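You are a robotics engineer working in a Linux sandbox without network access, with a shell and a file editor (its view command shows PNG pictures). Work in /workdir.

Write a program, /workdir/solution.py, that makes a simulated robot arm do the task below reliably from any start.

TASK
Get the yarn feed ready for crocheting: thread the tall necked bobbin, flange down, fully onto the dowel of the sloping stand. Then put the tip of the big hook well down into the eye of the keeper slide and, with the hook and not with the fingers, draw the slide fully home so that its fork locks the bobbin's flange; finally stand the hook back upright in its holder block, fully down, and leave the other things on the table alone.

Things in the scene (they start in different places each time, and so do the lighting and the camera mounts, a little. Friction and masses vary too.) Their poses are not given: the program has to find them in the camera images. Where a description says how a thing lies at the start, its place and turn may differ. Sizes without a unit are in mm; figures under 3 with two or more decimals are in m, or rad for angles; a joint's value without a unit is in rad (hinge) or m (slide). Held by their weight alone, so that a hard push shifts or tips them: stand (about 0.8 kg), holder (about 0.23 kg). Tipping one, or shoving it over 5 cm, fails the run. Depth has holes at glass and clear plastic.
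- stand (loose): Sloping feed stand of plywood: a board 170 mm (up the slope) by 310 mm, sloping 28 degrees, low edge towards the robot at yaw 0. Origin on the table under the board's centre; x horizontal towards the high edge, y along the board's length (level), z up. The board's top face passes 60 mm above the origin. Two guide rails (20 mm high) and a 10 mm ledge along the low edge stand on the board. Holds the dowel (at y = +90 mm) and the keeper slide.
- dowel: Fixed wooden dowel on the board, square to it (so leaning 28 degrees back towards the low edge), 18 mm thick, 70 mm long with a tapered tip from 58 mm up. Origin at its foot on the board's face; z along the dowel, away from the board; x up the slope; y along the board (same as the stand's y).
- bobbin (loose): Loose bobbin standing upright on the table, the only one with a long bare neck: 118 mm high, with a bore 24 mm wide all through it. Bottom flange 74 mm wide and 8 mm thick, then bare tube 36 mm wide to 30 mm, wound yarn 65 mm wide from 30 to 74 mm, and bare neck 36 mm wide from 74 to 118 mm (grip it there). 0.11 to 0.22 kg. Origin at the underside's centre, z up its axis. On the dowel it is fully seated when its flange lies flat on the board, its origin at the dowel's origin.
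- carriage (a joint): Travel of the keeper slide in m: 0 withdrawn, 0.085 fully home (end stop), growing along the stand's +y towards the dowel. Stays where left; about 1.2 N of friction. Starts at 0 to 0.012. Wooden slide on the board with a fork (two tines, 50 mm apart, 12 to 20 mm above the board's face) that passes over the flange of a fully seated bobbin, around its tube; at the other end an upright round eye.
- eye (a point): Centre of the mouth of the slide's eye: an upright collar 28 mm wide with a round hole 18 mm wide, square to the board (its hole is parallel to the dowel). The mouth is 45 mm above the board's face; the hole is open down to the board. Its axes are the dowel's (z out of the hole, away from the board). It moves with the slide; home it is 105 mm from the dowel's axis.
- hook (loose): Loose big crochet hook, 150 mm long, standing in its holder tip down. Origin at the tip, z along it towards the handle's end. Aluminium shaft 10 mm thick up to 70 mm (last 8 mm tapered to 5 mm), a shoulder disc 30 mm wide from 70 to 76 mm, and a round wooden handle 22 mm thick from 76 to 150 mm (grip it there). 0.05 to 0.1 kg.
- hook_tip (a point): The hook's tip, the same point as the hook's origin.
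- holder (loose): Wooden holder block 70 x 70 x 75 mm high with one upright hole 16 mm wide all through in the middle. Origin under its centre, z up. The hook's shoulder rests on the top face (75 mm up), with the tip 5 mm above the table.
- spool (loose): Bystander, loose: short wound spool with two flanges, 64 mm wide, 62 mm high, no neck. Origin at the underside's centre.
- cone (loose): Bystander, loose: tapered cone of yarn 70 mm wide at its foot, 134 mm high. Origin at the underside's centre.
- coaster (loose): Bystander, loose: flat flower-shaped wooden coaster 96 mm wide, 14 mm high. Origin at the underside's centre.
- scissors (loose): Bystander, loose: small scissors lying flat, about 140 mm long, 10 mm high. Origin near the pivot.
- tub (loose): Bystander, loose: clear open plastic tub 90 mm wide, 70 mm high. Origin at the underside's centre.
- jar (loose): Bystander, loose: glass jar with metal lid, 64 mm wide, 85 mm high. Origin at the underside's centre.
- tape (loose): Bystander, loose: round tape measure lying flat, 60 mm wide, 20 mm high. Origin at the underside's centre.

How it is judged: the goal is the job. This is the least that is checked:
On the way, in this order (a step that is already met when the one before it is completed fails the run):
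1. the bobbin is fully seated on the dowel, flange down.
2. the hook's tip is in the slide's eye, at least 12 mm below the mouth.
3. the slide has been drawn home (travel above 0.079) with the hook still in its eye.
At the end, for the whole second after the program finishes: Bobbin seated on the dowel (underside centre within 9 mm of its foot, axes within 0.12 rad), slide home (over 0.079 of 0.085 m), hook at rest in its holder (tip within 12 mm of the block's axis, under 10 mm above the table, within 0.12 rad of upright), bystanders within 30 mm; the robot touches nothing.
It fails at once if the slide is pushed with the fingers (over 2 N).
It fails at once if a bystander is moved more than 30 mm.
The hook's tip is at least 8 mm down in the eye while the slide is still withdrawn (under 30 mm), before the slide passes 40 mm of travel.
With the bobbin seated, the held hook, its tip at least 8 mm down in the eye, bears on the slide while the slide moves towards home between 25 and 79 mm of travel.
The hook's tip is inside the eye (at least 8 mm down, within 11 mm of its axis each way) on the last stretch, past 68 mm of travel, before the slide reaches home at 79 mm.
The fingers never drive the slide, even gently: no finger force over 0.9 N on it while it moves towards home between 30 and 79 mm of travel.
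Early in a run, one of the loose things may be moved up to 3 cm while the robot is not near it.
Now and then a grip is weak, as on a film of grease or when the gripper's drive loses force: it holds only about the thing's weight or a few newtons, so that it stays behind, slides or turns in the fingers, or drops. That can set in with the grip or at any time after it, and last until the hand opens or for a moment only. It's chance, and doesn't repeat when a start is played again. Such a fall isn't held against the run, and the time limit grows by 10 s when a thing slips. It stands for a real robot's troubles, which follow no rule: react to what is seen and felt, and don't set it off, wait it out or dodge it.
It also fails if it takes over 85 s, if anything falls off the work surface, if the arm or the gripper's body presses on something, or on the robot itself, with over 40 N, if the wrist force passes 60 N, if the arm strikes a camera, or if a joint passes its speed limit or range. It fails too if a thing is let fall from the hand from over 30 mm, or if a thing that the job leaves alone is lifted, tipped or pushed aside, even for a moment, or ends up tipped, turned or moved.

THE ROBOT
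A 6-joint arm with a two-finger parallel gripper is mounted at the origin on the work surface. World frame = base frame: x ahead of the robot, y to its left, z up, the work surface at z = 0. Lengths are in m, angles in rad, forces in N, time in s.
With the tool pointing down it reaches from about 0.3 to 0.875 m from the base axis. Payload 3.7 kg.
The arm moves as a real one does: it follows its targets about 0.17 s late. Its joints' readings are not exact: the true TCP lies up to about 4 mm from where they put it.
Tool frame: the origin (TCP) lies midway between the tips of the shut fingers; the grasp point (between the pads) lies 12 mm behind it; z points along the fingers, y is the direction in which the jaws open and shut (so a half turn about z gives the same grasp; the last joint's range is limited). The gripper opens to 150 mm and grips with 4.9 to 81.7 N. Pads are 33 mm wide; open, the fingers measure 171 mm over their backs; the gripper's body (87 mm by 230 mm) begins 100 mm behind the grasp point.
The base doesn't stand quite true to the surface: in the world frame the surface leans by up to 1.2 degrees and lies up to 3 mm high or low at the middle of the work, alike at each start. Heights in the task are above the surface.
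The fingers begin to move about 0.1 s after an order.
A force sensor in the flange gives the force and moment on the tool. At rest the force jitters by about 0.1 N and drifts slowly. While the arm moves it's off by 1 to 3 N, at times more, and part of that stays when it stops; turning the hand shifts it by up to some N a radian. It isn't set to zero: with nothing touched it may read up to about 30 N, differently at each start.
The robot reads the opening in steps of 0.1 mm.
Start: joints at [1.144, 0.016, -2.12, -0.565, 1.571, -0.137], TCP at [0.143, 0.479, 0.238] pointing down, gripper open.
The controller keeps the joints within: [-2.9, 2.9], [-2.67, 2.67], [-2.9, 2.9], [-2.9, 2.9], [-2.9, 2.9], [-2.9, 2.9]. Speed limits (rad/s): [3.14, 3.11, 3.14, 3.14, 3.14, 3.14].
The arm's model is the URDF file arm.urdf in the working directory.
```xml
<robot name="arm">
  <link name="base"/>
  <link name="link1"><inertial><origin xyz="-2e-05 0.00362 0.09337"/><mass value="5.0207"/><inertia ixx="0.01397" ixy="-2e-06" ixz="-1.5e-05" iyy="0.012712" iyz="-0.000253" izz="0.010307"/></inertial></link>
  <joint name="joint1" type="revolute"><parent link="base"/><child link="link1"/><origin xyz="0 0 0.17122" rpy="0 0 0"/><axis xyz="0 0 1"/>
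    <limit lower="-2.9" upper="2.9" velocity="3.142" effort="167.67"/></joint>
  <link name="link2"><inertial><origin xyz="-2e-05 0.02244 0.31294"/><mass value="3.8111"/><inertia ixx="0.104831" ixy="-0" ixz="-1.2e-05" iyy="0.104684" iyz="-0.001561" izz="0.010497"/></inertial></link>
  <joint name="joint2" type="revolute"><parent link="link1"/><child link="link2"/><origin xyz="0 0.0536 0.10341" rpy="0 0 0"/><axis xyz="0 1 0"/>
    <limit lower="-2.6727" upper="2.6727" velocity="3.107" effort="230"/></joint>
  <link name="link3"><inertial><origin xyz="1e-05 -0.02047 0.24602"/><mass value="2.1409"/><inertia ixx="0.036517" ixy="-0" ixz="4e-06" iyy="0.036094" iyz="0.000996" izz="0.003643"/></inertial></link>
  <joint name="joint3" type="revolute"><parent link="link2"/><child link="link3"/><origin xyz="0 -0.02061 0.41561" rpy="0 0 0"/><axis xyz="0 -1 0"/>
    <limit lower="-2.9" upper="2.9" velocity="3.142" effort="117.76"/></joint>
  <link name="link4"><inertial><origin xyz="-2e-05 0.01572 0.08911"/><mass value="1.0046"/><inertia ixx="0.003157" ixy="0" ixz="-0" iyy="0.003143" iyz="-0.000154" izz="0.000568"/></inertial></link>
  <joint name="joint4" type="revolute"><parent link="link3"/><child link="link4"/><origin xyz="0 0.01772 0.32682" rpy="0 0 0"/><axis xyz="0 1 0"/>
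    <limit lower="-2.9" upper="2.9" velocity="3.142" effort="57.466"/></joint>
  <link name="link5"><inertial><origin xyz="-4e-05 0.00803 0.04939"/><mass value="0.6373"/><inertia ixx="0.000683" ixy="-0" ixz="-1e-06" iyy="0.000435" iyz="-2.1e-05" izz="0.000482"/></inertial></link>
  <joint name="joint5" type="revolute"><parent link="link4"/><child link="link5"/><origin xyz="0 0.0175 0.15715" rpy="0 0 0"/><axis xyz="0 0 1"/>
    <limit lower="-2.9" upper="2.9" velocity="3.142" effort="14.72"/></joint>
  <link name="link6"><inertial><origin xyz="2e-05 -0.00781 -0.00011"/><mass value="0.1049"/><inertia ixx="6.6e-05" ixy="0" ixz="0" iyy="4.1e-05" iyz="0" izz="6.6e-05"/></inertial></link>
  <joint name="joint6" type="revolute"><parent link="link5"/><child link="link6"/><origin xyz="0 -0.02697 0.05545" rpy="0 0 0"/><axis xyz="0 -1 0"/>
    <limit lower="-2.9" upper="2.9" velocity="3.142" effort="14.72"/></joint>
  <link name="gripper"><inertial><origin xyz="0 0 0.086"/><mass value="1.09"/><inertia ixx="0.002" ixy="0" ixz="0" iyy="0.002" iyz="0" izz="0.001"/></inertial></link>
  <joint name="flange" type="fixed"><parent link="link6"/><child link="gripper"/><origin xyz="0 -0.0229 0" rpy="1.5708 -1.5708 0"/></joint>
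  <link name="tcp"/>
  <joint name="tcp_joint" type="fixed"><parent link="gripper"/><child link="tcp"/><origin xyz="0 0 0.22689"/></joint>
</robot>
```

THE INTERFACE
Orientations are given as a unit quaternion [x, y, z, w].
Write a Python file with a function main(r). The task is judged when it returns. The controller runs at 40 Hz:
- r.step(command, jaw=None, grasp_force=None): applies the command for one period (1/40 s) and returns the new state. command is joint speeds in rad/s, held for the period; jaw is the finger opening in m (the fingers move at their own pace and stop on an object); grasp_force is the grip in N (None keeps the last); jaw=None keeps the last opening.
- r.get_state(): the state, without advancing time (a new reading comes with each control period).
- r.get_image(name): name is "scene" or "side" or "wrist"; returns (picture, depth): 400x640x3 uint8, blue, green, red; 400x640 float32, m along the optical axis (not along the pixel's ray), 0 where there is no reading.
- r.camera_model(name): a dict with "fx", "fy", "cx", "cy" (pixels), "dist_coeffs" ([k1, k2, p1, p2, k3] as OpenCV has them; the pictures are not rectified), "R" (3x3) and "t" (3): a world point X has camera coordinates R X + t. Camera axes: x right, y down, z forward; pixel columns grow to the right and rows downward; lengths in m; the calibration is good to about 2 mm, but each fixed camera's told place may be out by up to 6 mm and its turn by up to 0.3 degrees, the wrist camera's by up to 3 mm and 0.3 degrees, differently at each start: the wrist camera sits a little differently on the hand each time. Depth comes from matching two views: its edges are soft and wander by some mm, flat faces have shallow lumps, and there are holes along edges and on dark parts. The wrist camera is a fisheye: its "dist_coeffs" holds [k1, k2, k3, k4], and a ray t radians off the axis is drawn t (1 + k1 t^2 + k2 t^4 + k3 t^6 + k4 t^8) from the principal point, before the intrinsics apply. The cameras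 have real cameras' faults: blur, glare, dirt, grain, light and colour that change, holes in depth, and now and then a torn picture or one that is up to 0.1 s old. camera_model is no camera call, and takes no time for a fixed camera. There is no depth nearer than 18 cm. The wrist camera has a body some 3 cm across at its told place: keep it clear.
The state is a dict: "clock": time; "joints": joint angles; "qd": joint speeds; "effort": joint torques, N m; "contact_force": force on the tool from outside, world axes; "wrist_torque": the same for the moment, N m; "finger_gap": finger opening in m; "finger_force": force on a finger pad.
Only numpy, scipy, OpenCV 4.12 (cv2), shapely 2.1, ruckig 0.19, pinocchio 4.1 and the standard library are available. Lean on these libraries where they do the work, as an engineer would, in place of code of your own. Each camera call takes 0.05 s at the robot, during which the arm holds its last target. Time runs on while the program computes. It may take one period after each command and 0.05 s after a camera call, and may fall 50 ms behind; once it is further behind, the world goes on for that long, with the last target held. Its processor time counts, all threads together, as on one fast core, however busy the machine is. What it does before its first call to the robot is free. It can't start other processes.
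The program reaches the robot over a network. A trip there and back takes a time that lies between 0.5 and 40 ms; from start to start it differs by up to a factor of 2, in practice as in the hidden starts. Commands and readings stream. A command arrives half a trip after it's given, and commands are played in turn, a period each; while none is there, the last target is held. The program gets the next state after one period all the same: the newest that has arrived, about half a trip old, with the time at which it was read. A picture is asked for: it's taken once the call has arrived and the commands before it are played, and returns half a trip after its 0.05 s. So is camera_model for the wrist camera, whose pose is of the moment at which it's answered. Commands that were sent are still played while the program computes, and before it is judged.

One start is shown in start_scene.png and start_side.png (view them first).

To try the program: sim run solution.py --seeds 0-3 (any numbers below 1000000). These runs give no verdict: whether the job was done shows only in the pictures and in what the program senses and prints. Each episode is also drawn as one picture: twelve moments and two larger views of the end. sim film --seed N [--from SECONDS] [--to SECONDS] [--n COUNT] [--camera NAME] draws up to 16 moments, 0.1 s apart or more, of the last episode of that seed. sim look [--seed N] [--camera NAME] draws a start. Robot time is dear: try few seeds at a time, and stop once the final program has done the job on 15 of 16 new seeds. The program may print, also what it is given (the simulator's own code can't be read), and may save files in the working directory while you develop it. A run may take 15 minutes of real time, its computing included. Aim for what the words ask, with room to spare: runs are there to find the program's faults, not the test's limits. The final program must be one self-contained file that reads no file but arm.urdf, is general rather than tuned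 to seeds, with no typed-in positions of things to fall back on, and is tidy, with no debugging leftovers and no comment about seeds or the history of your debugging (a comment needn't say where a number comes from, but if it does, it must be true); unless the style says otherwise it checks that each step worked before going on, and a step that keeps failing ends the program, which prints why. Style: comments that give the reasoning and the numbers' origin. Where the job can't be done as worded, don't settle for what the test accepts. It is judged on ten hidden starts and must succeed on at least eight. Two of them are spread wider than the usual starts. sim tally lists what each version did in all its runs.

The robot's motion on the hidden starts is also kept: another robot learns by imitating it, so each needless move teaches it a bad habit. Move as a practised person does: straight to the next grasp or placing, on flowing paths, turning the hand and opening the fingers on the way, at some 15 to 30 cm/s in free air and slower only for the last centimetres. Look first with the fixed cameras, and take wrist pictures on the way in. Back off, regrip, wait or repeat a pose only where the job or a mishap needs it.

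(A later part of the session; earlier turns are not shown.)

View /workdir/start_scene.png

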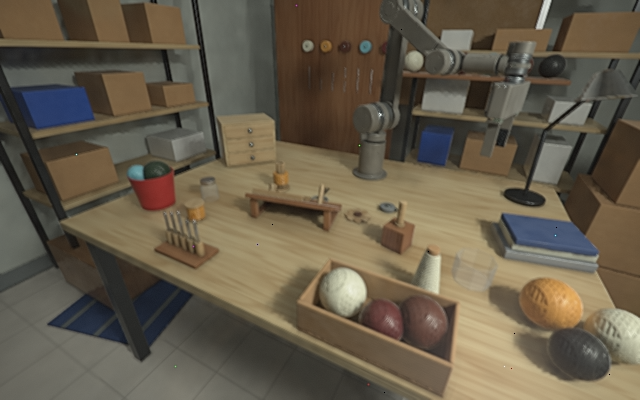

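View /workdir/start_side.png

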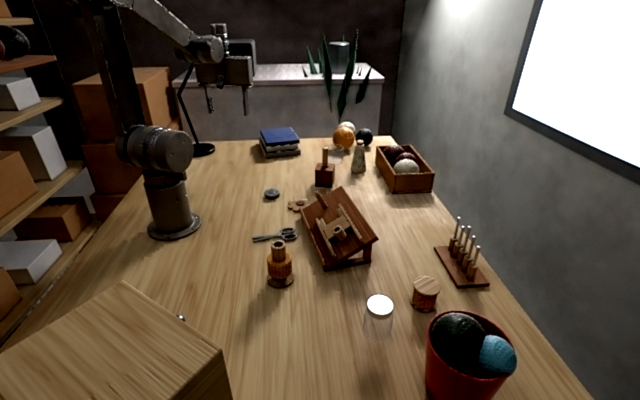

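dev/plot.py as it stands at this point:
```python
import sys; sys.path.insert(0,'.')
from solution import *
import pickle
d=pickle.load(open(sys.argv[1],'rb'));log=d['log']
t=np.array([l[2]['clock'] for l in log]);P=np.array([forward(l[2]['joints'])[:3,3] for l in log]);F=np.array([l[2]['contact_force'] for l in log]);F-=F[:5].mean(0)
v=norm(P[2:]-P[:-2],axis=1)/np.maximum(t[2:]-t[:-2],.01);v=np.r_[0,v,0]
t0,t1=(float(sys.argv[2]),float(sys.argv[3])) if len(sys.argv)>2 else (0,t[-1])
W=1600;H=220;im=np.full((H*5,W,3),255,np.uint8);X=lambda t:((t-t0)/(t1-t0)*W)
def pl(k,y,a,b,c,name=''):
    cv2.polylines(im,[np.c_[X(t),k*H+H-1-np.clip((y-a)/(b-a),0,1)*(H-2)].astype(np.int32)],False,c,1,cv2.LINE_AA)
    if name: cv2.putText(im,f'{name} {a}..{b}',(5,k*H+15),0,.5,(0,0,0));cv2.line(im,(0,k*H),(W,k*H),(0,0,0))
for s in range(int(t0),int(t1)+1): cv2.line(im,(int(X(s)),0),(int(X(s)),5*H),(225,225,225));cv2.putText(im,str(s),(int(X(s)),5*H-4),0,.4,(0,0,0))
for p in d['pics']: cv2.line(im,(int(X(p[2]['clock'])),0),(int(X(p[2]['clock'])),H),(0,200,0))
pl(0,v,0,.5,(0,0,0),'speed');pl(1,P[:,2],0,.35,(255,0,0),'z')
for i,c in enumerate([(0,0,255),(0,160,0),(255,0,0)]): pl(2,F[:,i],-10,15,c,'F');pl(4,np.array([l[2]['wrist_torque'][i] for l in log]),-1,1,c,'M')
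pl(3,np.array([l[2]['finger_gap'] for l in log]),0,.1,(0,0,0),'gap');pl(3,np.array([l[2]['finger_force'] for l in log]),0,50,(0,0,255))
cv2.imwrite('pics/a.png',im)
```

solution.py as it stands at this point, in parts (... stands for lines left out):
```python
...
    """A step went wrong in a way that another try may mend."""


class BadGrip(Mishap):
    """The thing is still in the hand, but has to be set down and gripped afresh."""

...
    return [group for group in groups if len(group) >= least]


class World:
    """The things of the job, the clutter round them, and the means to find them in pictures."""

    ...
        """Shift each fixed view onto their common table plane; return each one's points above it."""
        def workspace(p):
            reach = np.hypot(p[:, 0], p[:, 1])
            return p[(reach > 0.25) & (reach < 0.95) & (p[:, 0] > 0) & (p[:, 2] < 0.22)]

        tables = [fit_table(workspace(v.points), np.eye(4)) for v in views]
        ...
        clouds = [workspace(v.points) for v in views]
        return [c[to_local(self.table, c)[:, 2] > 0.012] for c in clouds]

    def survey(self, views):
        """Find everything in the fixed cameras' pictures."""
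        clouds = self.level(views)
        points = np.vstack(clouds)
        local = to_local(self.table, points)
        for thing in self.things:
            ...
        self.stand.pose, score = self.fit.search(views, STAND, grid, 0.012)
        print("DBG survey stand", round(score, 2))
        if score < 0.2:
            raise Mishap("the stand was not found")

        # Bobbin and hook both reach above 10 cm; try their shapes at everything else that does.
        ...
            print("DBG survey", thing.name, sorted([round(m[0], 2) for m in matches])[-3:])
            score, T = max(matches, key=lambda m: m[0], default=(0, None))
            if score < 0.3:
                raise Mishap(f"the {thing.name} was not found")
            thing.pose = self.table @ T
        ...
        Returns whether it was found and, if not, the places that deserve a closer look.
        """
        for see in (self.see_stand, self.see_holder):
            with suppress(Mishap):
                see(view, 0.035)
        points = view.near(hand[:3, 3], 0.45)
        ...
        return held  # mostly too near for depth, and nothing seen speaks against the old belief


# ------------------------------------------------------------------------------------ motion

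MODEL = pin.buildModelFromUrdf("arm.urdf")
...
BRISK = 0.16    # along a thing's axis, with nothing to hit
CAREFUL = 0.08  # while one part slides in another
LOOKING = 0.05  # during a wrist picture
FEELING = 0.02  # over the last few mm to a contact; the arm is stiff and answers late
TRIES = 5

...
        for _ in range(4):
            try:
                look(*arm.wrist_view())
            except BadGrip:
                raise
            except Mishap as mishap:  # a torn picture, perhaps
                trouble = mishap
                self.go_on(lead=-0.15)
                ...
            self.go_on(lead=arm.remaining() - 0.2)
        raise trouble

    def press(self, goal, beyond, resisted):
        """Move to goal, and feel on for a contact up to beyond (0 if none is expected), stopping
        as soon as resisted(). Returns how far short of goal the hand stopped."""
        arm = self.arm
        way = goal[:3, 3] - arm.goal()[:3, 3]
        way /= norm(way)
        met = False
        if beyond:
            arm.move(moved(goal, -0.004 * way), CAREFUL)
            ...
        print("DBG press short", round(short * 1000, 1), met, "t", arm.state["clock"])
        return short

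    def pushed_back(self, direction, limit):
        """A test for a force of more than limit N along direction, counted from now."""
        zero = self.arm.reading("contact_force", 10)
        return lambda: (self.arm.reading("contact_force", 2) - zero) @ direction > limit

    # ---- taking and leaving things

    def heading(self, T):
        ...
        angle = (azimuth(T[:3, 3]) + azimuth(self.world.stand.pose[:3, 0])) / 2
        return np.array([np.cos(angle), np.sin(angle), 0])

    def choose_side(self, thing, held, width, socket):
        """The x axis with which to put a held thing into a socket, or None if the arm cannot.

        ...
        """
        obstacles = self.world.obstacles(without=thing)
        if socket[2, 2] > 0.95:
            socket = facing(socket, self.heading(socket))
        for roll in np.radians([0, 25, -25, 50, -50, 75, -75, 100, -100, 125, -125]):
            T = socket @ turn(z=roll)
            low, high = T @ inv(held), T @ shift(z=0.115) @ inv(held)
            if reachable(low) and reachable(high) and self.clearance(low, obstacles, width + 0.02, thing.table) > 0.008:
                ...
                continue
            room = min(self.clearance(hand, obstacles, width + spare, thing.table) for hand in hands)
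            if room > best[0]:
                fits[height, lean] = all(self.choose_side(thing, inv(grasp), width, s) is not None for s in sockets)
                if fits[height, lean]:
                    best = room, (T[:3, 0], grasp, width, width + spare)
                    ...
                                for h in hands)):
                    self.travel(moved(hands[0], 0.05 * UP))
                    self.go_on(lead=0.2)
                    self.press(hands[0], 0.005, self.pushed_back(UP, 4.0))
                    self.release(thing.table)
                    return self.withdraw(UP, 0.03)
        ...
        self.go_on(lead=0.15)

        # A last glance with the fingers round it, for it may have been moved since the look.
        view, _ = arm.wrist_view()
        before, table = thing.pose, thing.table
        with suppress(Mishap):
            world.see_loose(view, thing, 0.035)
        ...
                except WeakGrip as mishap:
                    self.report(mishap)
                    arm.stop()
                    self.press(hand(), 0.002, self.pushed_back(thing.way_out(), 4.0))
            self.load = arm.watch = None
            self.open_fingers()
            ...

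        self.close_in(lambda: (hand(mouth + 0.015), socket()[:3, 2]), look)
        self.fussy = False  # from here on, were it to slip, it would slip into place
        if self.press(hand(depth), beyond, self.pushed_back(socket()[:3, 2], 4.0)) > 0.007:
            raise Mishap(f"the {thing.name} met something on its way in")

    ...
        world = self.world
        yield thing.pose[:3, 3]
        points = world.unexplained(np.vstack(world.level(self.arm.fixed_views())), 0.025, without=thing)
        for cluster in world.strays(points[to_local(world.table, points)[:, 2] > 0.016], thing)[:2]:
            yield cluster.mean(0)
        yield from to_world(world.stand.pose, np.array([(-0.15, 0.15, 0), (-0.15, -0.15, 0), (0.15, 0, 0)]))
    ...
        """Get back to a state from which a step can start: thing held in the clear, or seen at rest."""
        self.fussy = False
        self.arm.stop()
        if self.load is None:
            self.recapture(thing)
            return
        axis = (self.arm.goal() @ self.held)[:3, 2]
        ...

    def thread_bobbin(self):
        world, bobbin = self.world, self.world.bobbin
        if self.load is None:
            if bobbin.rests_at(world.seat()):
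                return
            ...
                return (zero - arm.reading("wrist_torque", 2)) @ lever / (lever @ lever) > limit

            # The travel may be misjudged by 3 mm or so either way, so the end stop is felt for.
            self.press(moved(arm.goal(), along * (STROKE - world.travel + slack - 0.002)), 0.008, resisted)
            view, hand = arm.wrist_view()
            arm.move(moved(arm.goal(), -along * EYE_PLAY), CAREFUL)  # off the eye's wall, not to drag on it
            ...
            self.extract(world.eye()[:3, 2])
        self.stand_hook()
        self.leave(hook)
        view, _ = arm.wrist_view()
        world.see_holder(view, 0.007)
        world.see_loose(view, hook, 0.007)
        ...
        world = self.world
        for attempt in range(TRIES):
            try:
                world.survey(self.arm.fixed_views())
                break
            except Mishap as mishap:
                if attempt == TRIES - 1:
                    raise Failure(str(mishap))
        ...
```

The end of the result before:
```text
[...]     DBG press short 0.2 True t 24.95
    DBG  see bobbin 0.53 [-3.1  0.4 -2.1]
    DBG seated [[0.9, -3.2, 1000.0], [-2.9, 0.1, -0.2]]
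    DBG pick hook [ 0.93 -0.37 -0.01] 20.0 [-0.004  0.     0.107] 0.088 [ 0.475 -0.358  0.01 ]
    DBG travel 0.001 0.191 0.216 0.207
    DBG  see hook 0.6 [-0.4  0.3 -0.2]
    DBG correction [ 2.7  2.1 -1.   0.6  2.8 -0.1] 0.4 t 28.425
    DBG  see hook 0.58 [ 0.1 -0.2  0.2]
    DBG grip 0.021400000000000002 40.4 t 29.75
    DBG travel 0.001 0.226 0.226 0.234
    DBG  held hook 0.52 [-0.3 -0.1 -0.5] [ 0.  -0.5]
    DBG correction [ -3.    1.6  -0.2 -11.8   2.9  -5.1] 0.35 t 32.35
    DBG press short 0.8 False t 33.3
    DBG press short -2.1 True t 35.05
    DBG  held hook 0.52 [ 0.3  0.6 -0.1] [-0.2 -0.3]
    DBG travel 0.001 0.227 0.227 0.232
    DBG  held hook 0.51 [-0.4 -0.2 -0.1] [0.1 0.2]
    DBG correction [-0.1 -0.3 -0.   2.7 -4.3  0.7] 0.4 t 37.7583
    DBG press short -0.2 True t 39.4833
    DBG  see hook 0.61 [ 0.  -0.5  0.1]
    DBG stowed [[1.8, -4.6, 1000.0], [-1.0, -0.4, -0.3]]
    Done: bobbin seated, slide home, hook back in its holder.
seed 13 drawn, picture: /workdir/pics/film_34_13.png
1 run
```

```bash
cd /workdir; cat o3.txt | tail -32; python3 dev/plot.py data/run_2159082890.pkl
```

View /workdir/pics/a.png

View /workdir/pics/film_34_13.png

```text
    DBG correction [-3.3  7.  -5.2 -6.   2.2 -2.8] 0.32 t 5.9083
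    DBG press short 4.0 True t 7.4583
    DBG  see bobbin 0.47 [ 0.5 -0.2 -4.7]
    DBG seated [[4.2, 1.4, 1000.0], [-1.0, 0.6, -0.4]]
    DBG pick hook [ 0.86 -0.51 -0.01] 20.0 [-0.004  0.     0.107] 0.088 [ 0.387 -0.446  0.014]
    DBG travel 0.001 0.195 0.195 0.211
    DBG  see holder 0.64 [-5.1  7.2 -5.4]
    DBG  see hook 0.62 [-0.4  0.5  0. ]
    DBG correction [-4.5  7.5 -5.4  1.   5.3 -0.4] 0.4 t 10.8083
    DBG  see hook 0.65 [ 0.5 -0.2  0.2]
    DBG grip 0.021400000000000002 40.4 t 12.1833
    DBG travel 0.001 0.226 0.226 0.233
    DBG  held hook 0.55 [-0.5  1.1 -0.4] [ 0.3 -0.8]
    DBG  see stand 0.41 [ 0.8  3.  -1.6]
    DBG  travel 1.5
    DBG correction [  0.2   2.   -1.4 -14.   -0.9  -5.6] 0.35 t 14.9583
    DBG press short 1.0 False t 15.9083
    DBG press short -3.4 True t 17.7083
    DBG  held hook 0.55 [ 0.6 -0.9  0.1] [-0.3  0.4]
    DBG  see stand 0.48 [ 0.6 -0.1  1.2]
    DBG  travel 84.8
    DBG travel 0.001 0.225 0.225 0.231
    DBG  held hook 0.55 [-0.2  0.7 -0.1] [ 0.1 -0.4]
    DBG  see holder 0.7 [-0.2 -0.4  0. ]
    DBG correction [-0.3 -0.2  0.1 -7.3  1.6 -1.2] 0.4 t 20.5417
    DBG press short 0.4 True t 22.2417
    DBG  see holder 0.66 [1.2 0.4 0.1]
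    DBG  see hook 0.63 [-0.2 -0.9  0. ]
    DBG stowed [[2.7, -1.9, 1000.0], [-1.2, -1.8, 0.3]]
    Done: bobbin seated, slide home, hook back in its holder.
seed 11 drawn, picture: /workdir/pics/film_36_11.png
1 run
```

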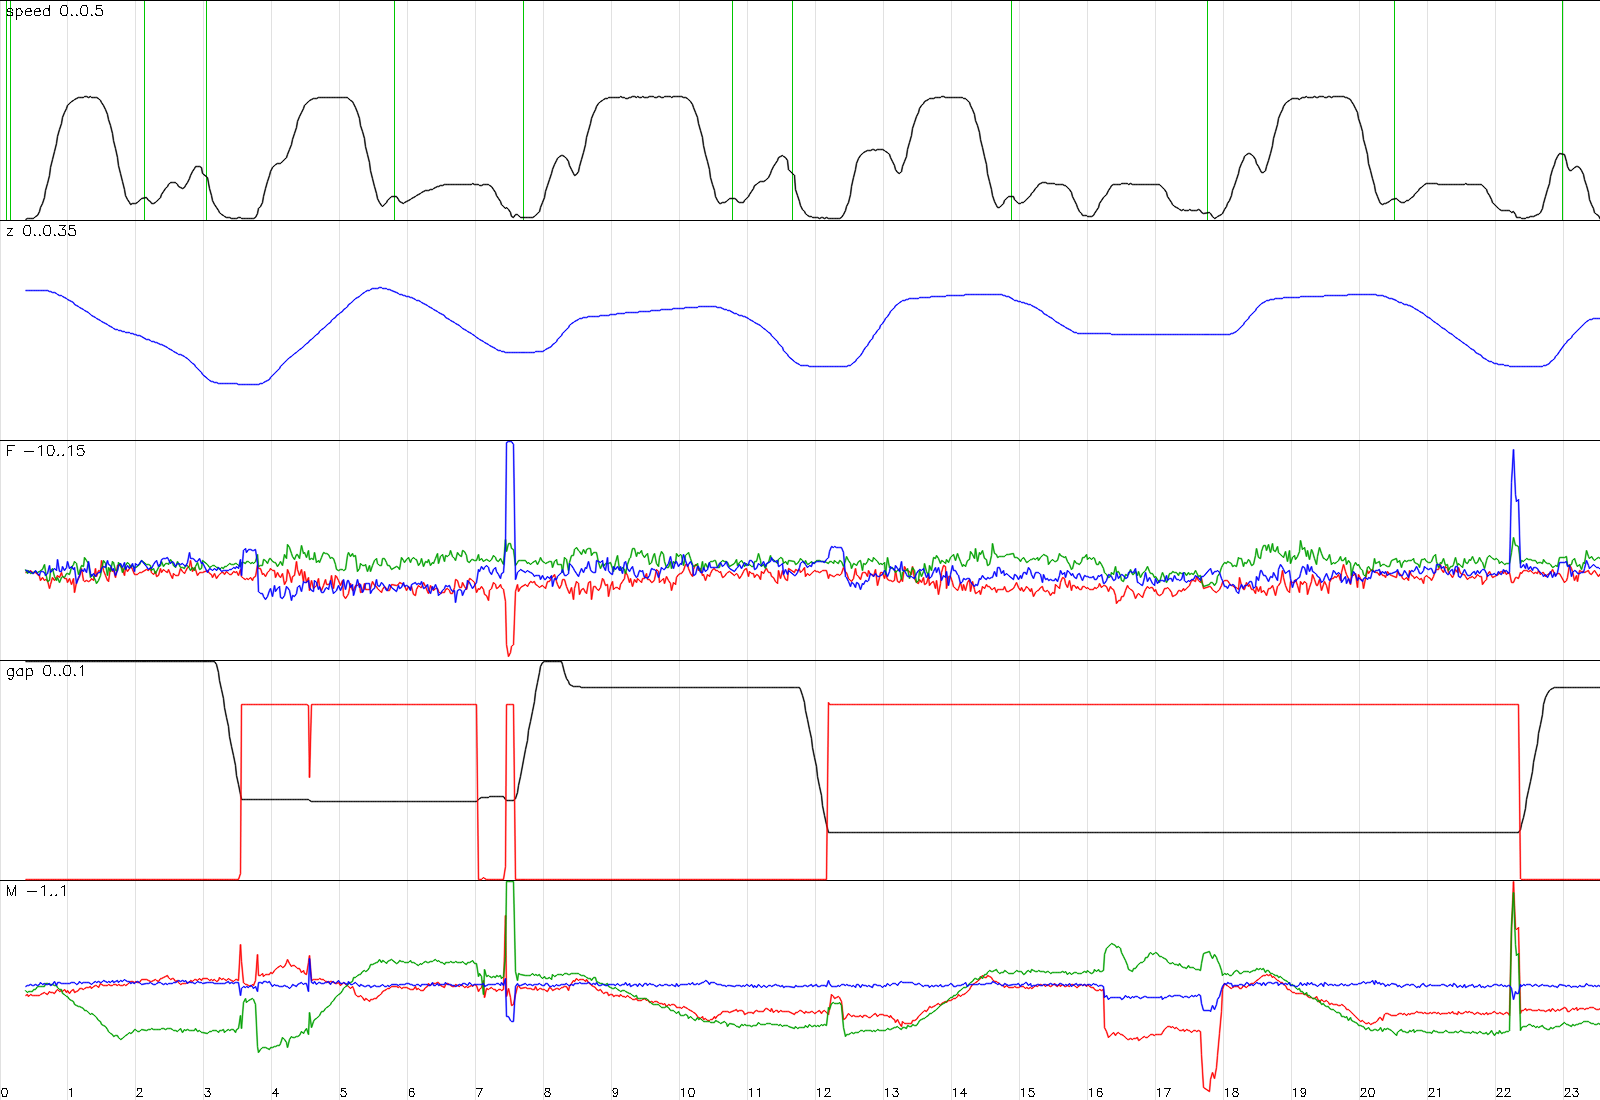

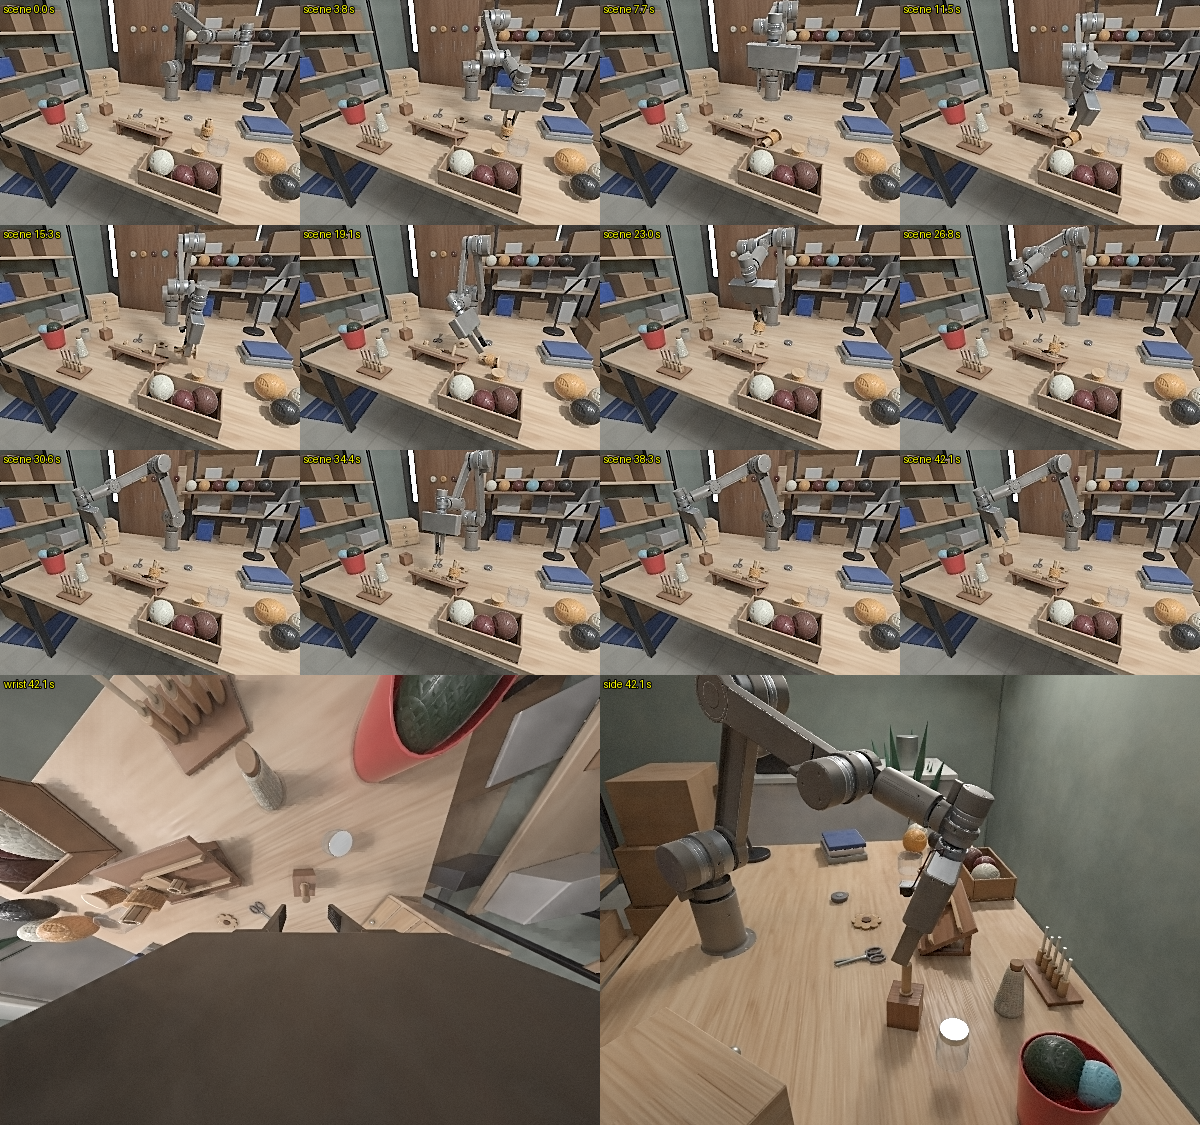

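```bash
cd /workdir; python3 - <<'E'
import re
s=open('solution.py').read()
def rep(a,b):
    global s
    assert s.count(a)>=1,a
    s=s.replace(a,b)
def between(a,b,new):
    global s
    i=s.index(a);j=s.index(b,i);s=s[:i]+new+s[j:]
rep('''class BadGrip(Mishap):''','''class Unseen(Mishap):
    """A picture does not show what it should."""


class BadGrip(Mishap):''')
i=s.index("class World:");j=s.index("# ------------------------------------------------------------------------------------ motion")
s=s[:i]+s[i:j].replace("raise Mishap","raise Unseen")+s[j:]
rep("suppress(Mishap)","suppress(Unseen)")
rep('''            except BadGrip:
                raise
            except Mishap as mishap:  # a torn picture, perhaps''','''            except Unseen as mishap:  # a torn picture, perhaps''')
rep('''                world.survey(self.arm.fixed_views())
                break
            except Mishap as mishap:''','''                world.survey(self.arm.fixed_views(), self.arm.hand(), self.arm.jaw)
                break
            except Unseen as mishap:''')
rep("def survey(self, views):","def survey(self, views, hand, gap):")
rep('''        clouds = self.level(views)
''','''        clouds = [c[hand_distance(to_local(hand, c), gap) > 0.05] for c in self.level(views)]
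''')
rep("(p[:, 2] < 0.22)]","(p[:, 2] < 0.32)]")
rep('''        for cluster in world.strays(points[to_local(world.table, points)[:, 2] > 0.016], thing)[:2]:''','''        height = to_local(world.table, points)[:, 2]
        for cluster in world.strays(points[(height > 0.016) & (height < 0.13)], thing)[:2]:''')
# explicit direction for press
between("    def press(","        met = False",'''    def press(self, goal, way, beyond, resisted):
        """Move along way to goal, and feel on for a contact up to beyond (0 if none is expected),
        stopping as soon as resisted(). Returns how far short of goal the hand stopped."""
        arm = self.arm
''')
between("    def pushed_back(","    # ---- taking",'''    def lower(self, goal, up, beyond):
        """Press down to goal, against up. 4 N is clear of the sensor's error in slow motion."""
        zero = self.arm.reading("contact_force", 10)
        return self.press(goal, -up, beyond, lambda: (self.arm.reading("contact_force", 2) - zero) @ up > 4)

''')
rep("self.press(hands[0], 0.005, self.pushed_back(UP, 4.0))","self.lower(hands[0], UP, 0.005)")
rep("self.press(hand(), 0.002, self.pushed_back(thing.way_out(), 4.0))","self.lower(hand(), thing.way_out(), 0.002)")
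rep("self.press(hand(depth), beyond, self.pushed_back(socket()[:3, 2], 4.0))","self.lower(hand(depth), socket()[:3, 2], beyond)")
rep("slack - 0.002)), 0.008, resisted)","slack - 0.002)), along, 0.008, resisted)")
rep("FEELING = 0.02 ","FEELING = 0.015")
rep("FEELING = 0.015 #","FEELING = 0.015  #")
rep("TRIES = 5","TRIES = 6")
between("        if self.load is None:\n            if hook.rests_at(world.rest()):","        view, _ = arm.wrist_view()\n        world.see_holder(view, 0.007)",'''        if self.load is None and not hook.rests_at(world.rest()):
            self.pick(hook, [world.holder.pose])
        elif self.load is hook and self.room(arm.goal(), world.obstacles(without=hook)) < 0.009:
            self.extract(world.eye()[:3, 2])
        if self.load is hook:
            self.stand_hook()
            self.leave(hook)
''')
rep("def choose_side(self, thing, held, width, socket):","def choose_side(self, thing, held, width, socket, freely=True):")
rep('''            socket = facing(socket, self.heading(socket))
        for roll in np.radians([0, 25, -25, 50, -50, 75, -75, 100, -100, 125, -125]):
            T = socket @ turn(z=roll)''','''            socket, freely = facing(socket, self.heading(socket)), True
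        for roll in [0, 25, -25] + freely * [50, -50, 75, -75, 100, -100, 125, -125]:
            T = socket @ turn(z=np.radians(roll))''')
rep("all(self.choose_side(thing, inv(grasp), width, s) is not None for s in sockets)","all(self.choose_side(thing, inv(grasp), width, s, not thing.standing()) is not None\n                                         for s in sockets)")
open('solution.py','w').write(s)
E
cat > dev/kin.py <<'E'
import sys; sys.path.insert(0,'.')
import solution as S
from solution import *
import pickle,io,contextlib
np.set_printoptions(precision=2,suppress=True,linewidth=220,legacy='1.25')
d=pickle.load(open('data/run_2159082890.pkl','rb'))
L={n:Lens(d['models'][n],n=='wrist') for n in('scene','side','wrist')}
q0=d['log'][0][2]['joints'];w0=World(lambda:0)
w0.survey([View(L[p[0]],p[1][1],L[p[0]].pose) for p in d['pics'][:2]],forward(q0),.15);print(len(w0.clutter),w0.clutter[:,2].max())
S.Lens=lambda m,f:L['wrist']
class R:
    def __init__(s): s.q=q0.copy();s.t=0;s.gap=.15;s.f=0;s.Q=[];s.V=0;s.room=1
    def get_state(s): return dict(clock=s.t,joints=s.q.copy(),contact_force=np.zeros(3),wrist_torque=np.zeros(3),finger_gap=s.gap,finger_force=s.f)
    def camera_model(s,n): return None
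    def step(s,c,jaw,grasp_force):
        s.q=s.q+c*DT;s.t+=DT;s.Q.append(s.q);s.V=max(s.V,abs(c).max());s.gap,s.f=(s.job.width,40) if jaw==0 else (jaw,0)
        if len(s.Q)%4==0:
            j=s.job;o=np.vstack([j.world.clutter]);s.room=min(s.room,j.clearance(forward(s.q),o,s.gap,shift(z=-1),j.load,j.held))
        return s.get_state()
def setup(w,rng):
    w.table=np.eye(4);w.clutter=w0.clutter[(w0.clutter[:,0]>.76)|(abs(w0.clutter[:,1])>.54)]
    while 1:
        st=[rng.uniform(.41,.70),rng.uniform(-.16,.16),rng.uniform(-.6,.6)];sg=rng.choice([-1,1])
        b=[rng.uniform(.35,.64),sg*rng.uniform(.2,.48)];h=[rng.uniform(.35,.64),-sg*rng.uniform(.2,.48)]
        w.stand.pose=shift(*st[:2])@turn(z=st[2])@BOARD;w.bobbin.pose=shift(*b);w.holder.pose=shift(*h);w.hook.pose=w.rest()
        P=np.vstack([to_world(w.stand.pose,STAND.points),w.clutter])
        if min(norm(P[:,:2]-x,axis=1).min() for x in(b,h))>.075: break
    for t in w.things:t.table=np.eye(4)
    return np.array(st),np.array(b),np.array(h)
rng=np.random.default_rng(int(sys.argv[1]))
for k in range(40):
    r=R();j=Job(r);r.job=j;w=j.world;lay=setup(w,rng)
    w.survey=lambda *a:0;j.arm.fixed_views=lambda:0;j.arm.wrist_view=lambda:(None,j.arm.hand())
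    w.see_holder=lambda *a:0
    def ss(*a):
        if j.load is w.hook and to_local(w.eye(),(j.arm.hand()@j.held)[:3,3])[2]<.03: w.travel=STROKE
    w.see_stand=ss;w.see_held=lambda v,t,h,held,g:held
    def sl(v,t,reach):
        if reach==.007: t.pose=w.seat() if t is w.bobbin else w.rest()
    w.see_loose=sl;o=io.StringIO();msg='ok'
    try:
        with contextlib.redirect_stdout(o): j.run()
    except Failure as e: msg=str(e)
    Q=np.array(r.Q or [q0]);o=o.getvalue().split('\n')
    print(*lay,'t%.0f q3 %.2f %.2f q5 %.2f %.2f qmax %.2f v %.1f room %.3f'%(r.t,Q[:,2].min(),Q[:,2].max(),Q[:,4].min(),Q[:,4].max(),abs(Q[:,[0,1,3,5]]).max(),r.V,r.room),
      [l.split(']')[1].split()[0] for l in o if 'DBG pick' in l],min([float(l.split()[2]) for l in o if 'DBG travel' in l]+[1]),msg,[l for l in o if l.startswith('At')])
E
OMP_NUM_THREADS=1 python3 dev/kin.py 0
```

```text
DBG survey stand 0.55
DBG survey bobbin [0.48, 0.49, 0.74]
DBG survey holder [0.19, 0.24, 0.84]
3989 0.24
[ 0.59 -0.07 -0.55] [ 0.59 -0.46] [0.53 0.4 ] t26 q3 -2.45 -0.88 q5 1.50 1.72 qmax 1.14 v 1.2 room 0.048 ['20.0', '20.0'] 0.001 ok []
[0.57 0.14 0.38] [ 0.35 -0.44] [0.36 0.4 ] t26 q3 -2.52 -1.54 q5 1.36 1.64 qmax 1.23 v 1.1 room 0.096 ['20.0', '20.0'] 0.0009 ok []
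[0.46 0.12 0.05] [ 0.47 -0.21] [0.39 0.39] t24 q3 -2.64 -1.51 q5 1.47 1.65 qmax 1.31 v 1.3 room 0.113 ['20.0', '20.0'] 0.001 ok []
[ 0.6   0.04 -0.14] [ 0.64 -0.47] [0.55 0.38] t26 q3 -2.44 -0.88 q5 1.48 1.65 qmax 1.46 v 1.6 room 0.020 ['12.0', '20.0'] 0.0008 ok []
[ 0.61 -0.04 -0.44] [0.5  0.29] [ 0.49 -0.45] t23 q3 -2.33 -1.18 q5 1.49 1.68 qmax 1.14 v 1.1 room 0.079 ['20.0', '20.0'] 0.001 ok []
[ 0.68 -0.05  0.09] [0.44 0.37] [ 0.45 -0.31] t21 q3 -2.12 -1.65 q5 1.44 1.64 qmax 1.14 v 1.0 room 0.115 ['20.0', '20.0'] 0.001 ok []
[ 0.67 -0.09  0.15] [ 0.59 -0.42] [0.42 0.45] t28 q3 -2.41 -1.05 q5 1.43 1.65 qmax 1.14 v 1.1 room 0.048 ['20.0', '20.0'] 0.001 ok []
[ 0.43 -0.05 -0.42] [ 0.48 -0.42] [0.42 0.21] t25 q3 -2.63 -1.38 q5 1.49 1.68 qmax 1.33 v 1.8 room 0.095 ['20.0', '28.0'] 0.0006 ok []
[ 0.53 -0.1  -0.49] [0.44 0.39] [ 0.41 -0.46] t23 q3 -2.52 -1.37 q5 1.49 1.71 qmax 1.21 v 1.1 room 0.111 ['20.0', '20.0'] 0.001 ok []
[0.53 0.04 0.59] [0.48 0.41] [ 0.49 -0.35] t22 q3 -2.56 -1.37 q5 1.37 1.69 qmax 1.28 v 1.1 room 0.103 ['20.0', '20.0'] 0.001 ok []
[ 0.64 -0.03  0.28] [0.56 0.46] [ 0.38 -0.4 ] t23 q3 -2.24 -1.03 q5 1.38 1.66 qmax 1.17 v 1.1 room 0.097 ['20.0', '20.0'] 0.001 ok []
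[ 0.68  0.15 -0.58] [ 0.63 -0.47] [0.39 0.47] t26 q3 -2.43 -0.57 q5 1.46 1.75 qmax 1.14 v 1.5 room 0.011 ['20.0', '20.0'] 0.001 ok []
[ 0.67  0.1  -0.02] [0.42 0.42] [ 0.62 -0.27] t22 q3 -2.12 -1.13 q5 1.48 1.66 qmax 1.14 v 1.1 room 0.067 ['20.0', '20.0'] 0.001 ok []
[ 0.57 -0.02  0.52] [0.56 0.37] [ 0.36 -0.4 ] t23 q3 -2.47 -1.21 q5 1.35 1.69 qmax 1.24 v 1.2 room 0.135 ['20.0', '20.0'] 0.001 ok []
[0.41 0.08 0.02] [ 0.62 -0.22] [0.59 0.22] t24 q3 -2.69 -1.06 q5 1.49 1.64 qmax 1.37 v 1.8 room 0.131 ['20.0', '28.0'] 0.001 ok []
[ 0.51 -0.02  0.56] [ 0.43 -0.27] [0.61 0.26] t24 q3 -2.63 -1.16 q5 1.38 1.69 qmax 1.28 v 1.4 room 0.129 ['20.0', '20.0'] 0.001 ok []
[0.53 0.1  0.15] [0.46 0.35] [ 0.52 -0.44] t24 q3 -2.46 -1.15 q5 1.42 1.64 qmax 1.27 v 1.3 room 0.060 ['20.0', '20.0'] 0.001 ok []
[ 0.45 -0.03  0.49] [0.36 0.43] [ 0.47 -0.43] t22 q3 -2.71 -1.38 q5 1.37 1.79 qmax 1.14 v 1.1 room 0.065 ['20.0', '20.0'] 0.0005 ok []
[ 0.41 -0.04 -0.51] [ 0.43 -0.4 ] [0.62 0.24] t26 q3 -2.65 -0.91 q5 1.49 1.70 qmax 1.32 v 1.7 room 0.123 ['20.0', '28.0'] 0.0004 ok []
[ 0.66 -0.14 -0.14] [0.47 0.34] [ 0.63 -0.42] t22 q3 -2.12 -0.67 q5 1.48 1.66 qmax 1.14 v 1.9 room 0.049 ['20.0', '20.0'] 0.001 ok []
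[ 0.5  -0.07  0.44] [0.5 0.3] [ 0.64 -0.29] t22 q3 -2.64 -1.06 q5 1.42 1.69 qmax 1.29 v 1.7 room 0.123 ['20.0', '20.0'] 0.0001 ok []
[0.46 0.12 0.37] [0.54 0.47] [ 0.62 -0.41] t25 q3 -2.63 -0.86 q5 1.40 1.65 qmax 1.36 v 1.5 room 0.062 ['20.0', '20.0'] 0.001 ok []
[ 0.57  0.03 -0.37] [0.5  0.35] [ 0.38 -0.47] t24 q3 -2.44 -1.43 q5 1.46 1.68 qmax 1.14 v 0.9 room 0.082 ['20.0', '20.0'] 0.001 ok []
[ 0.58 -0.16  0.33] [0.52 0.29] [ 0.4  -0.39] t21 q3 -2.39 -1.55 q5 1.38 1.69 qmax 1.20 v 1.1 room 0.140 ['20.0', '20.0'] 0.0009 ok []
[0.47 0.02 0.12] [0.63 0.22] [ 0.49 -0.41] t24 q3 -2.65 -1.25 q5 1.42 1.64 qmax 1.36 v 1.5 room 0.096 ['20.0', '20.0'] 0.001 ok []
[ 0.46 -0.04 -0.52] [0.38 0.31] [ 0.6  -0.33] t23 q3 -2.57 -0.74 q5 1.49 1.71 qmax 1.26 v 1.7 room 0.110 ['20.0', '28.0'] 0.001 ok []
[0.67 0.09 0.5 ] [0.39 0.22] [ 0.37 -0.44] t23 q3 -2.17 -1.62 q5 1.35 1.66 qmax 1.14 v 0.6 room 0.103 ['20.0', '20.0'] 0.001 ok []
[ 0.59 -0.   -0.4 ] [ 0.44 -0.4 ] [0.48 0.34] t24 q3 -2.50 -1.50 q5 1.49 1.69 qmax 1.14 v 1.1 room 0.122 ['20.0', '20.0'] 0.001 ok []
[ 0.64 -0.13  0.09] [0.41 0.43] [ 0.49 -0.48] t22 q3 -2.20 -1.14 q5 1.41 1.65 qmax 1.15 v 1.1 room 0.052 ['20.0', '20.0'] 0.001 ok []
[0.46 0.15 0.36] [0.59 0.37] [ 0.54 -0.46] t25 q3 -2.59 -1.06 q5 1.39 1.64 qmax 1.34 v 1.5 room 0.043 ['20.0', '20.0'] 0.001 ok []
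[ 0.43  0.11 -0.14] [ 0.44 -0.48] [0.58 0.34] t26 q3 -2.60 -0.91 q5 1.44 1.66 qmax 1.30 v 1.9 room 0.075 ['20.0', '28.0'] 0.001 ok []
[ 0.53  0.12 -0.5 ] [0.58 0.42] [ 0.44 -0.42] t25 q3 -2.53 -1.13 q5 1.46 1.71 qmax 1.14 v 1.4 room 0.092 ['20.0', '20.0'] 0.0007 ok []
[0.69 0.15 0.  ] [0.57 0.46] [ 0.49 -0.44] t25 q3 -2.12 -1.02 q5 1.43 1.65 qmax 1.14 v 1.1 room 0.048 ['20.0', '20.0'] 0.001 ok []
[ 0.61 -0.07  0.32] [0.38 0.31] [ 0.37 -0.33] t21 q3 -2.32 -1.82 q5 1.39 1.67 qmax 1.19 v 0.8 room 0.151 ['20.0', '20.0'] 0.001 ok []
[ 0.53 -0.02  0.1 ] [0.39 0.46] [ 0.55 -0.43] t22 q3 -2.49 -1.07 q5 1.43 1.65 qmax 1.30 v 1.3 room 0.038 ['20.0', '20.0'] 0.001 ok []
[ 0.67  0.03 -0.55] [ 0.52 -0.43] [0.5  0.43] t26 q3 -2.48 -1.23 q5 1.48 1.72 qmax 1.14 v 1.0 room 0.041 ['20.0', '20.0'] 0.001 ok []
[ 0.7  -0.05 -0.39] [0.46 0.41] [ 0.48 -0.36] t22 q3 -2.12 -1.43 q5 1.50 1.70 qmax 1.14 v 0.9 room 0.082 ['20.0', '20.0'] 0.001 ok []
[ 0.45  0.07 -0.26] [0.6  0.36] [ 0.49 -0.45] t25 q3 -2.58 -0.94 q5 1.44 1.67 qmax 1.28 v 1.5 room 0.073 ['20.0', '28.0'] 0.0003 ok []
[ 0.68 -0.1   0.01] [0.4  0.45] [ 0.58 -0.36] t21 q3 -2.12 -1.13 q5 1.46 1.66 qmax 1.14 v 1.5 room 0.045 ['20.0', '20.0'] 0.001 ok []
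[ 0.47  0.02 -0.59] [ 0.56 -0.4 ] [0.54 0.37] t26 q3 -2.70 -1.15 q5 1.47 1.71 qmax 1.19 v 1.2 room 0.090 ['20.0', '20.0'] 0.0004 ok []
```

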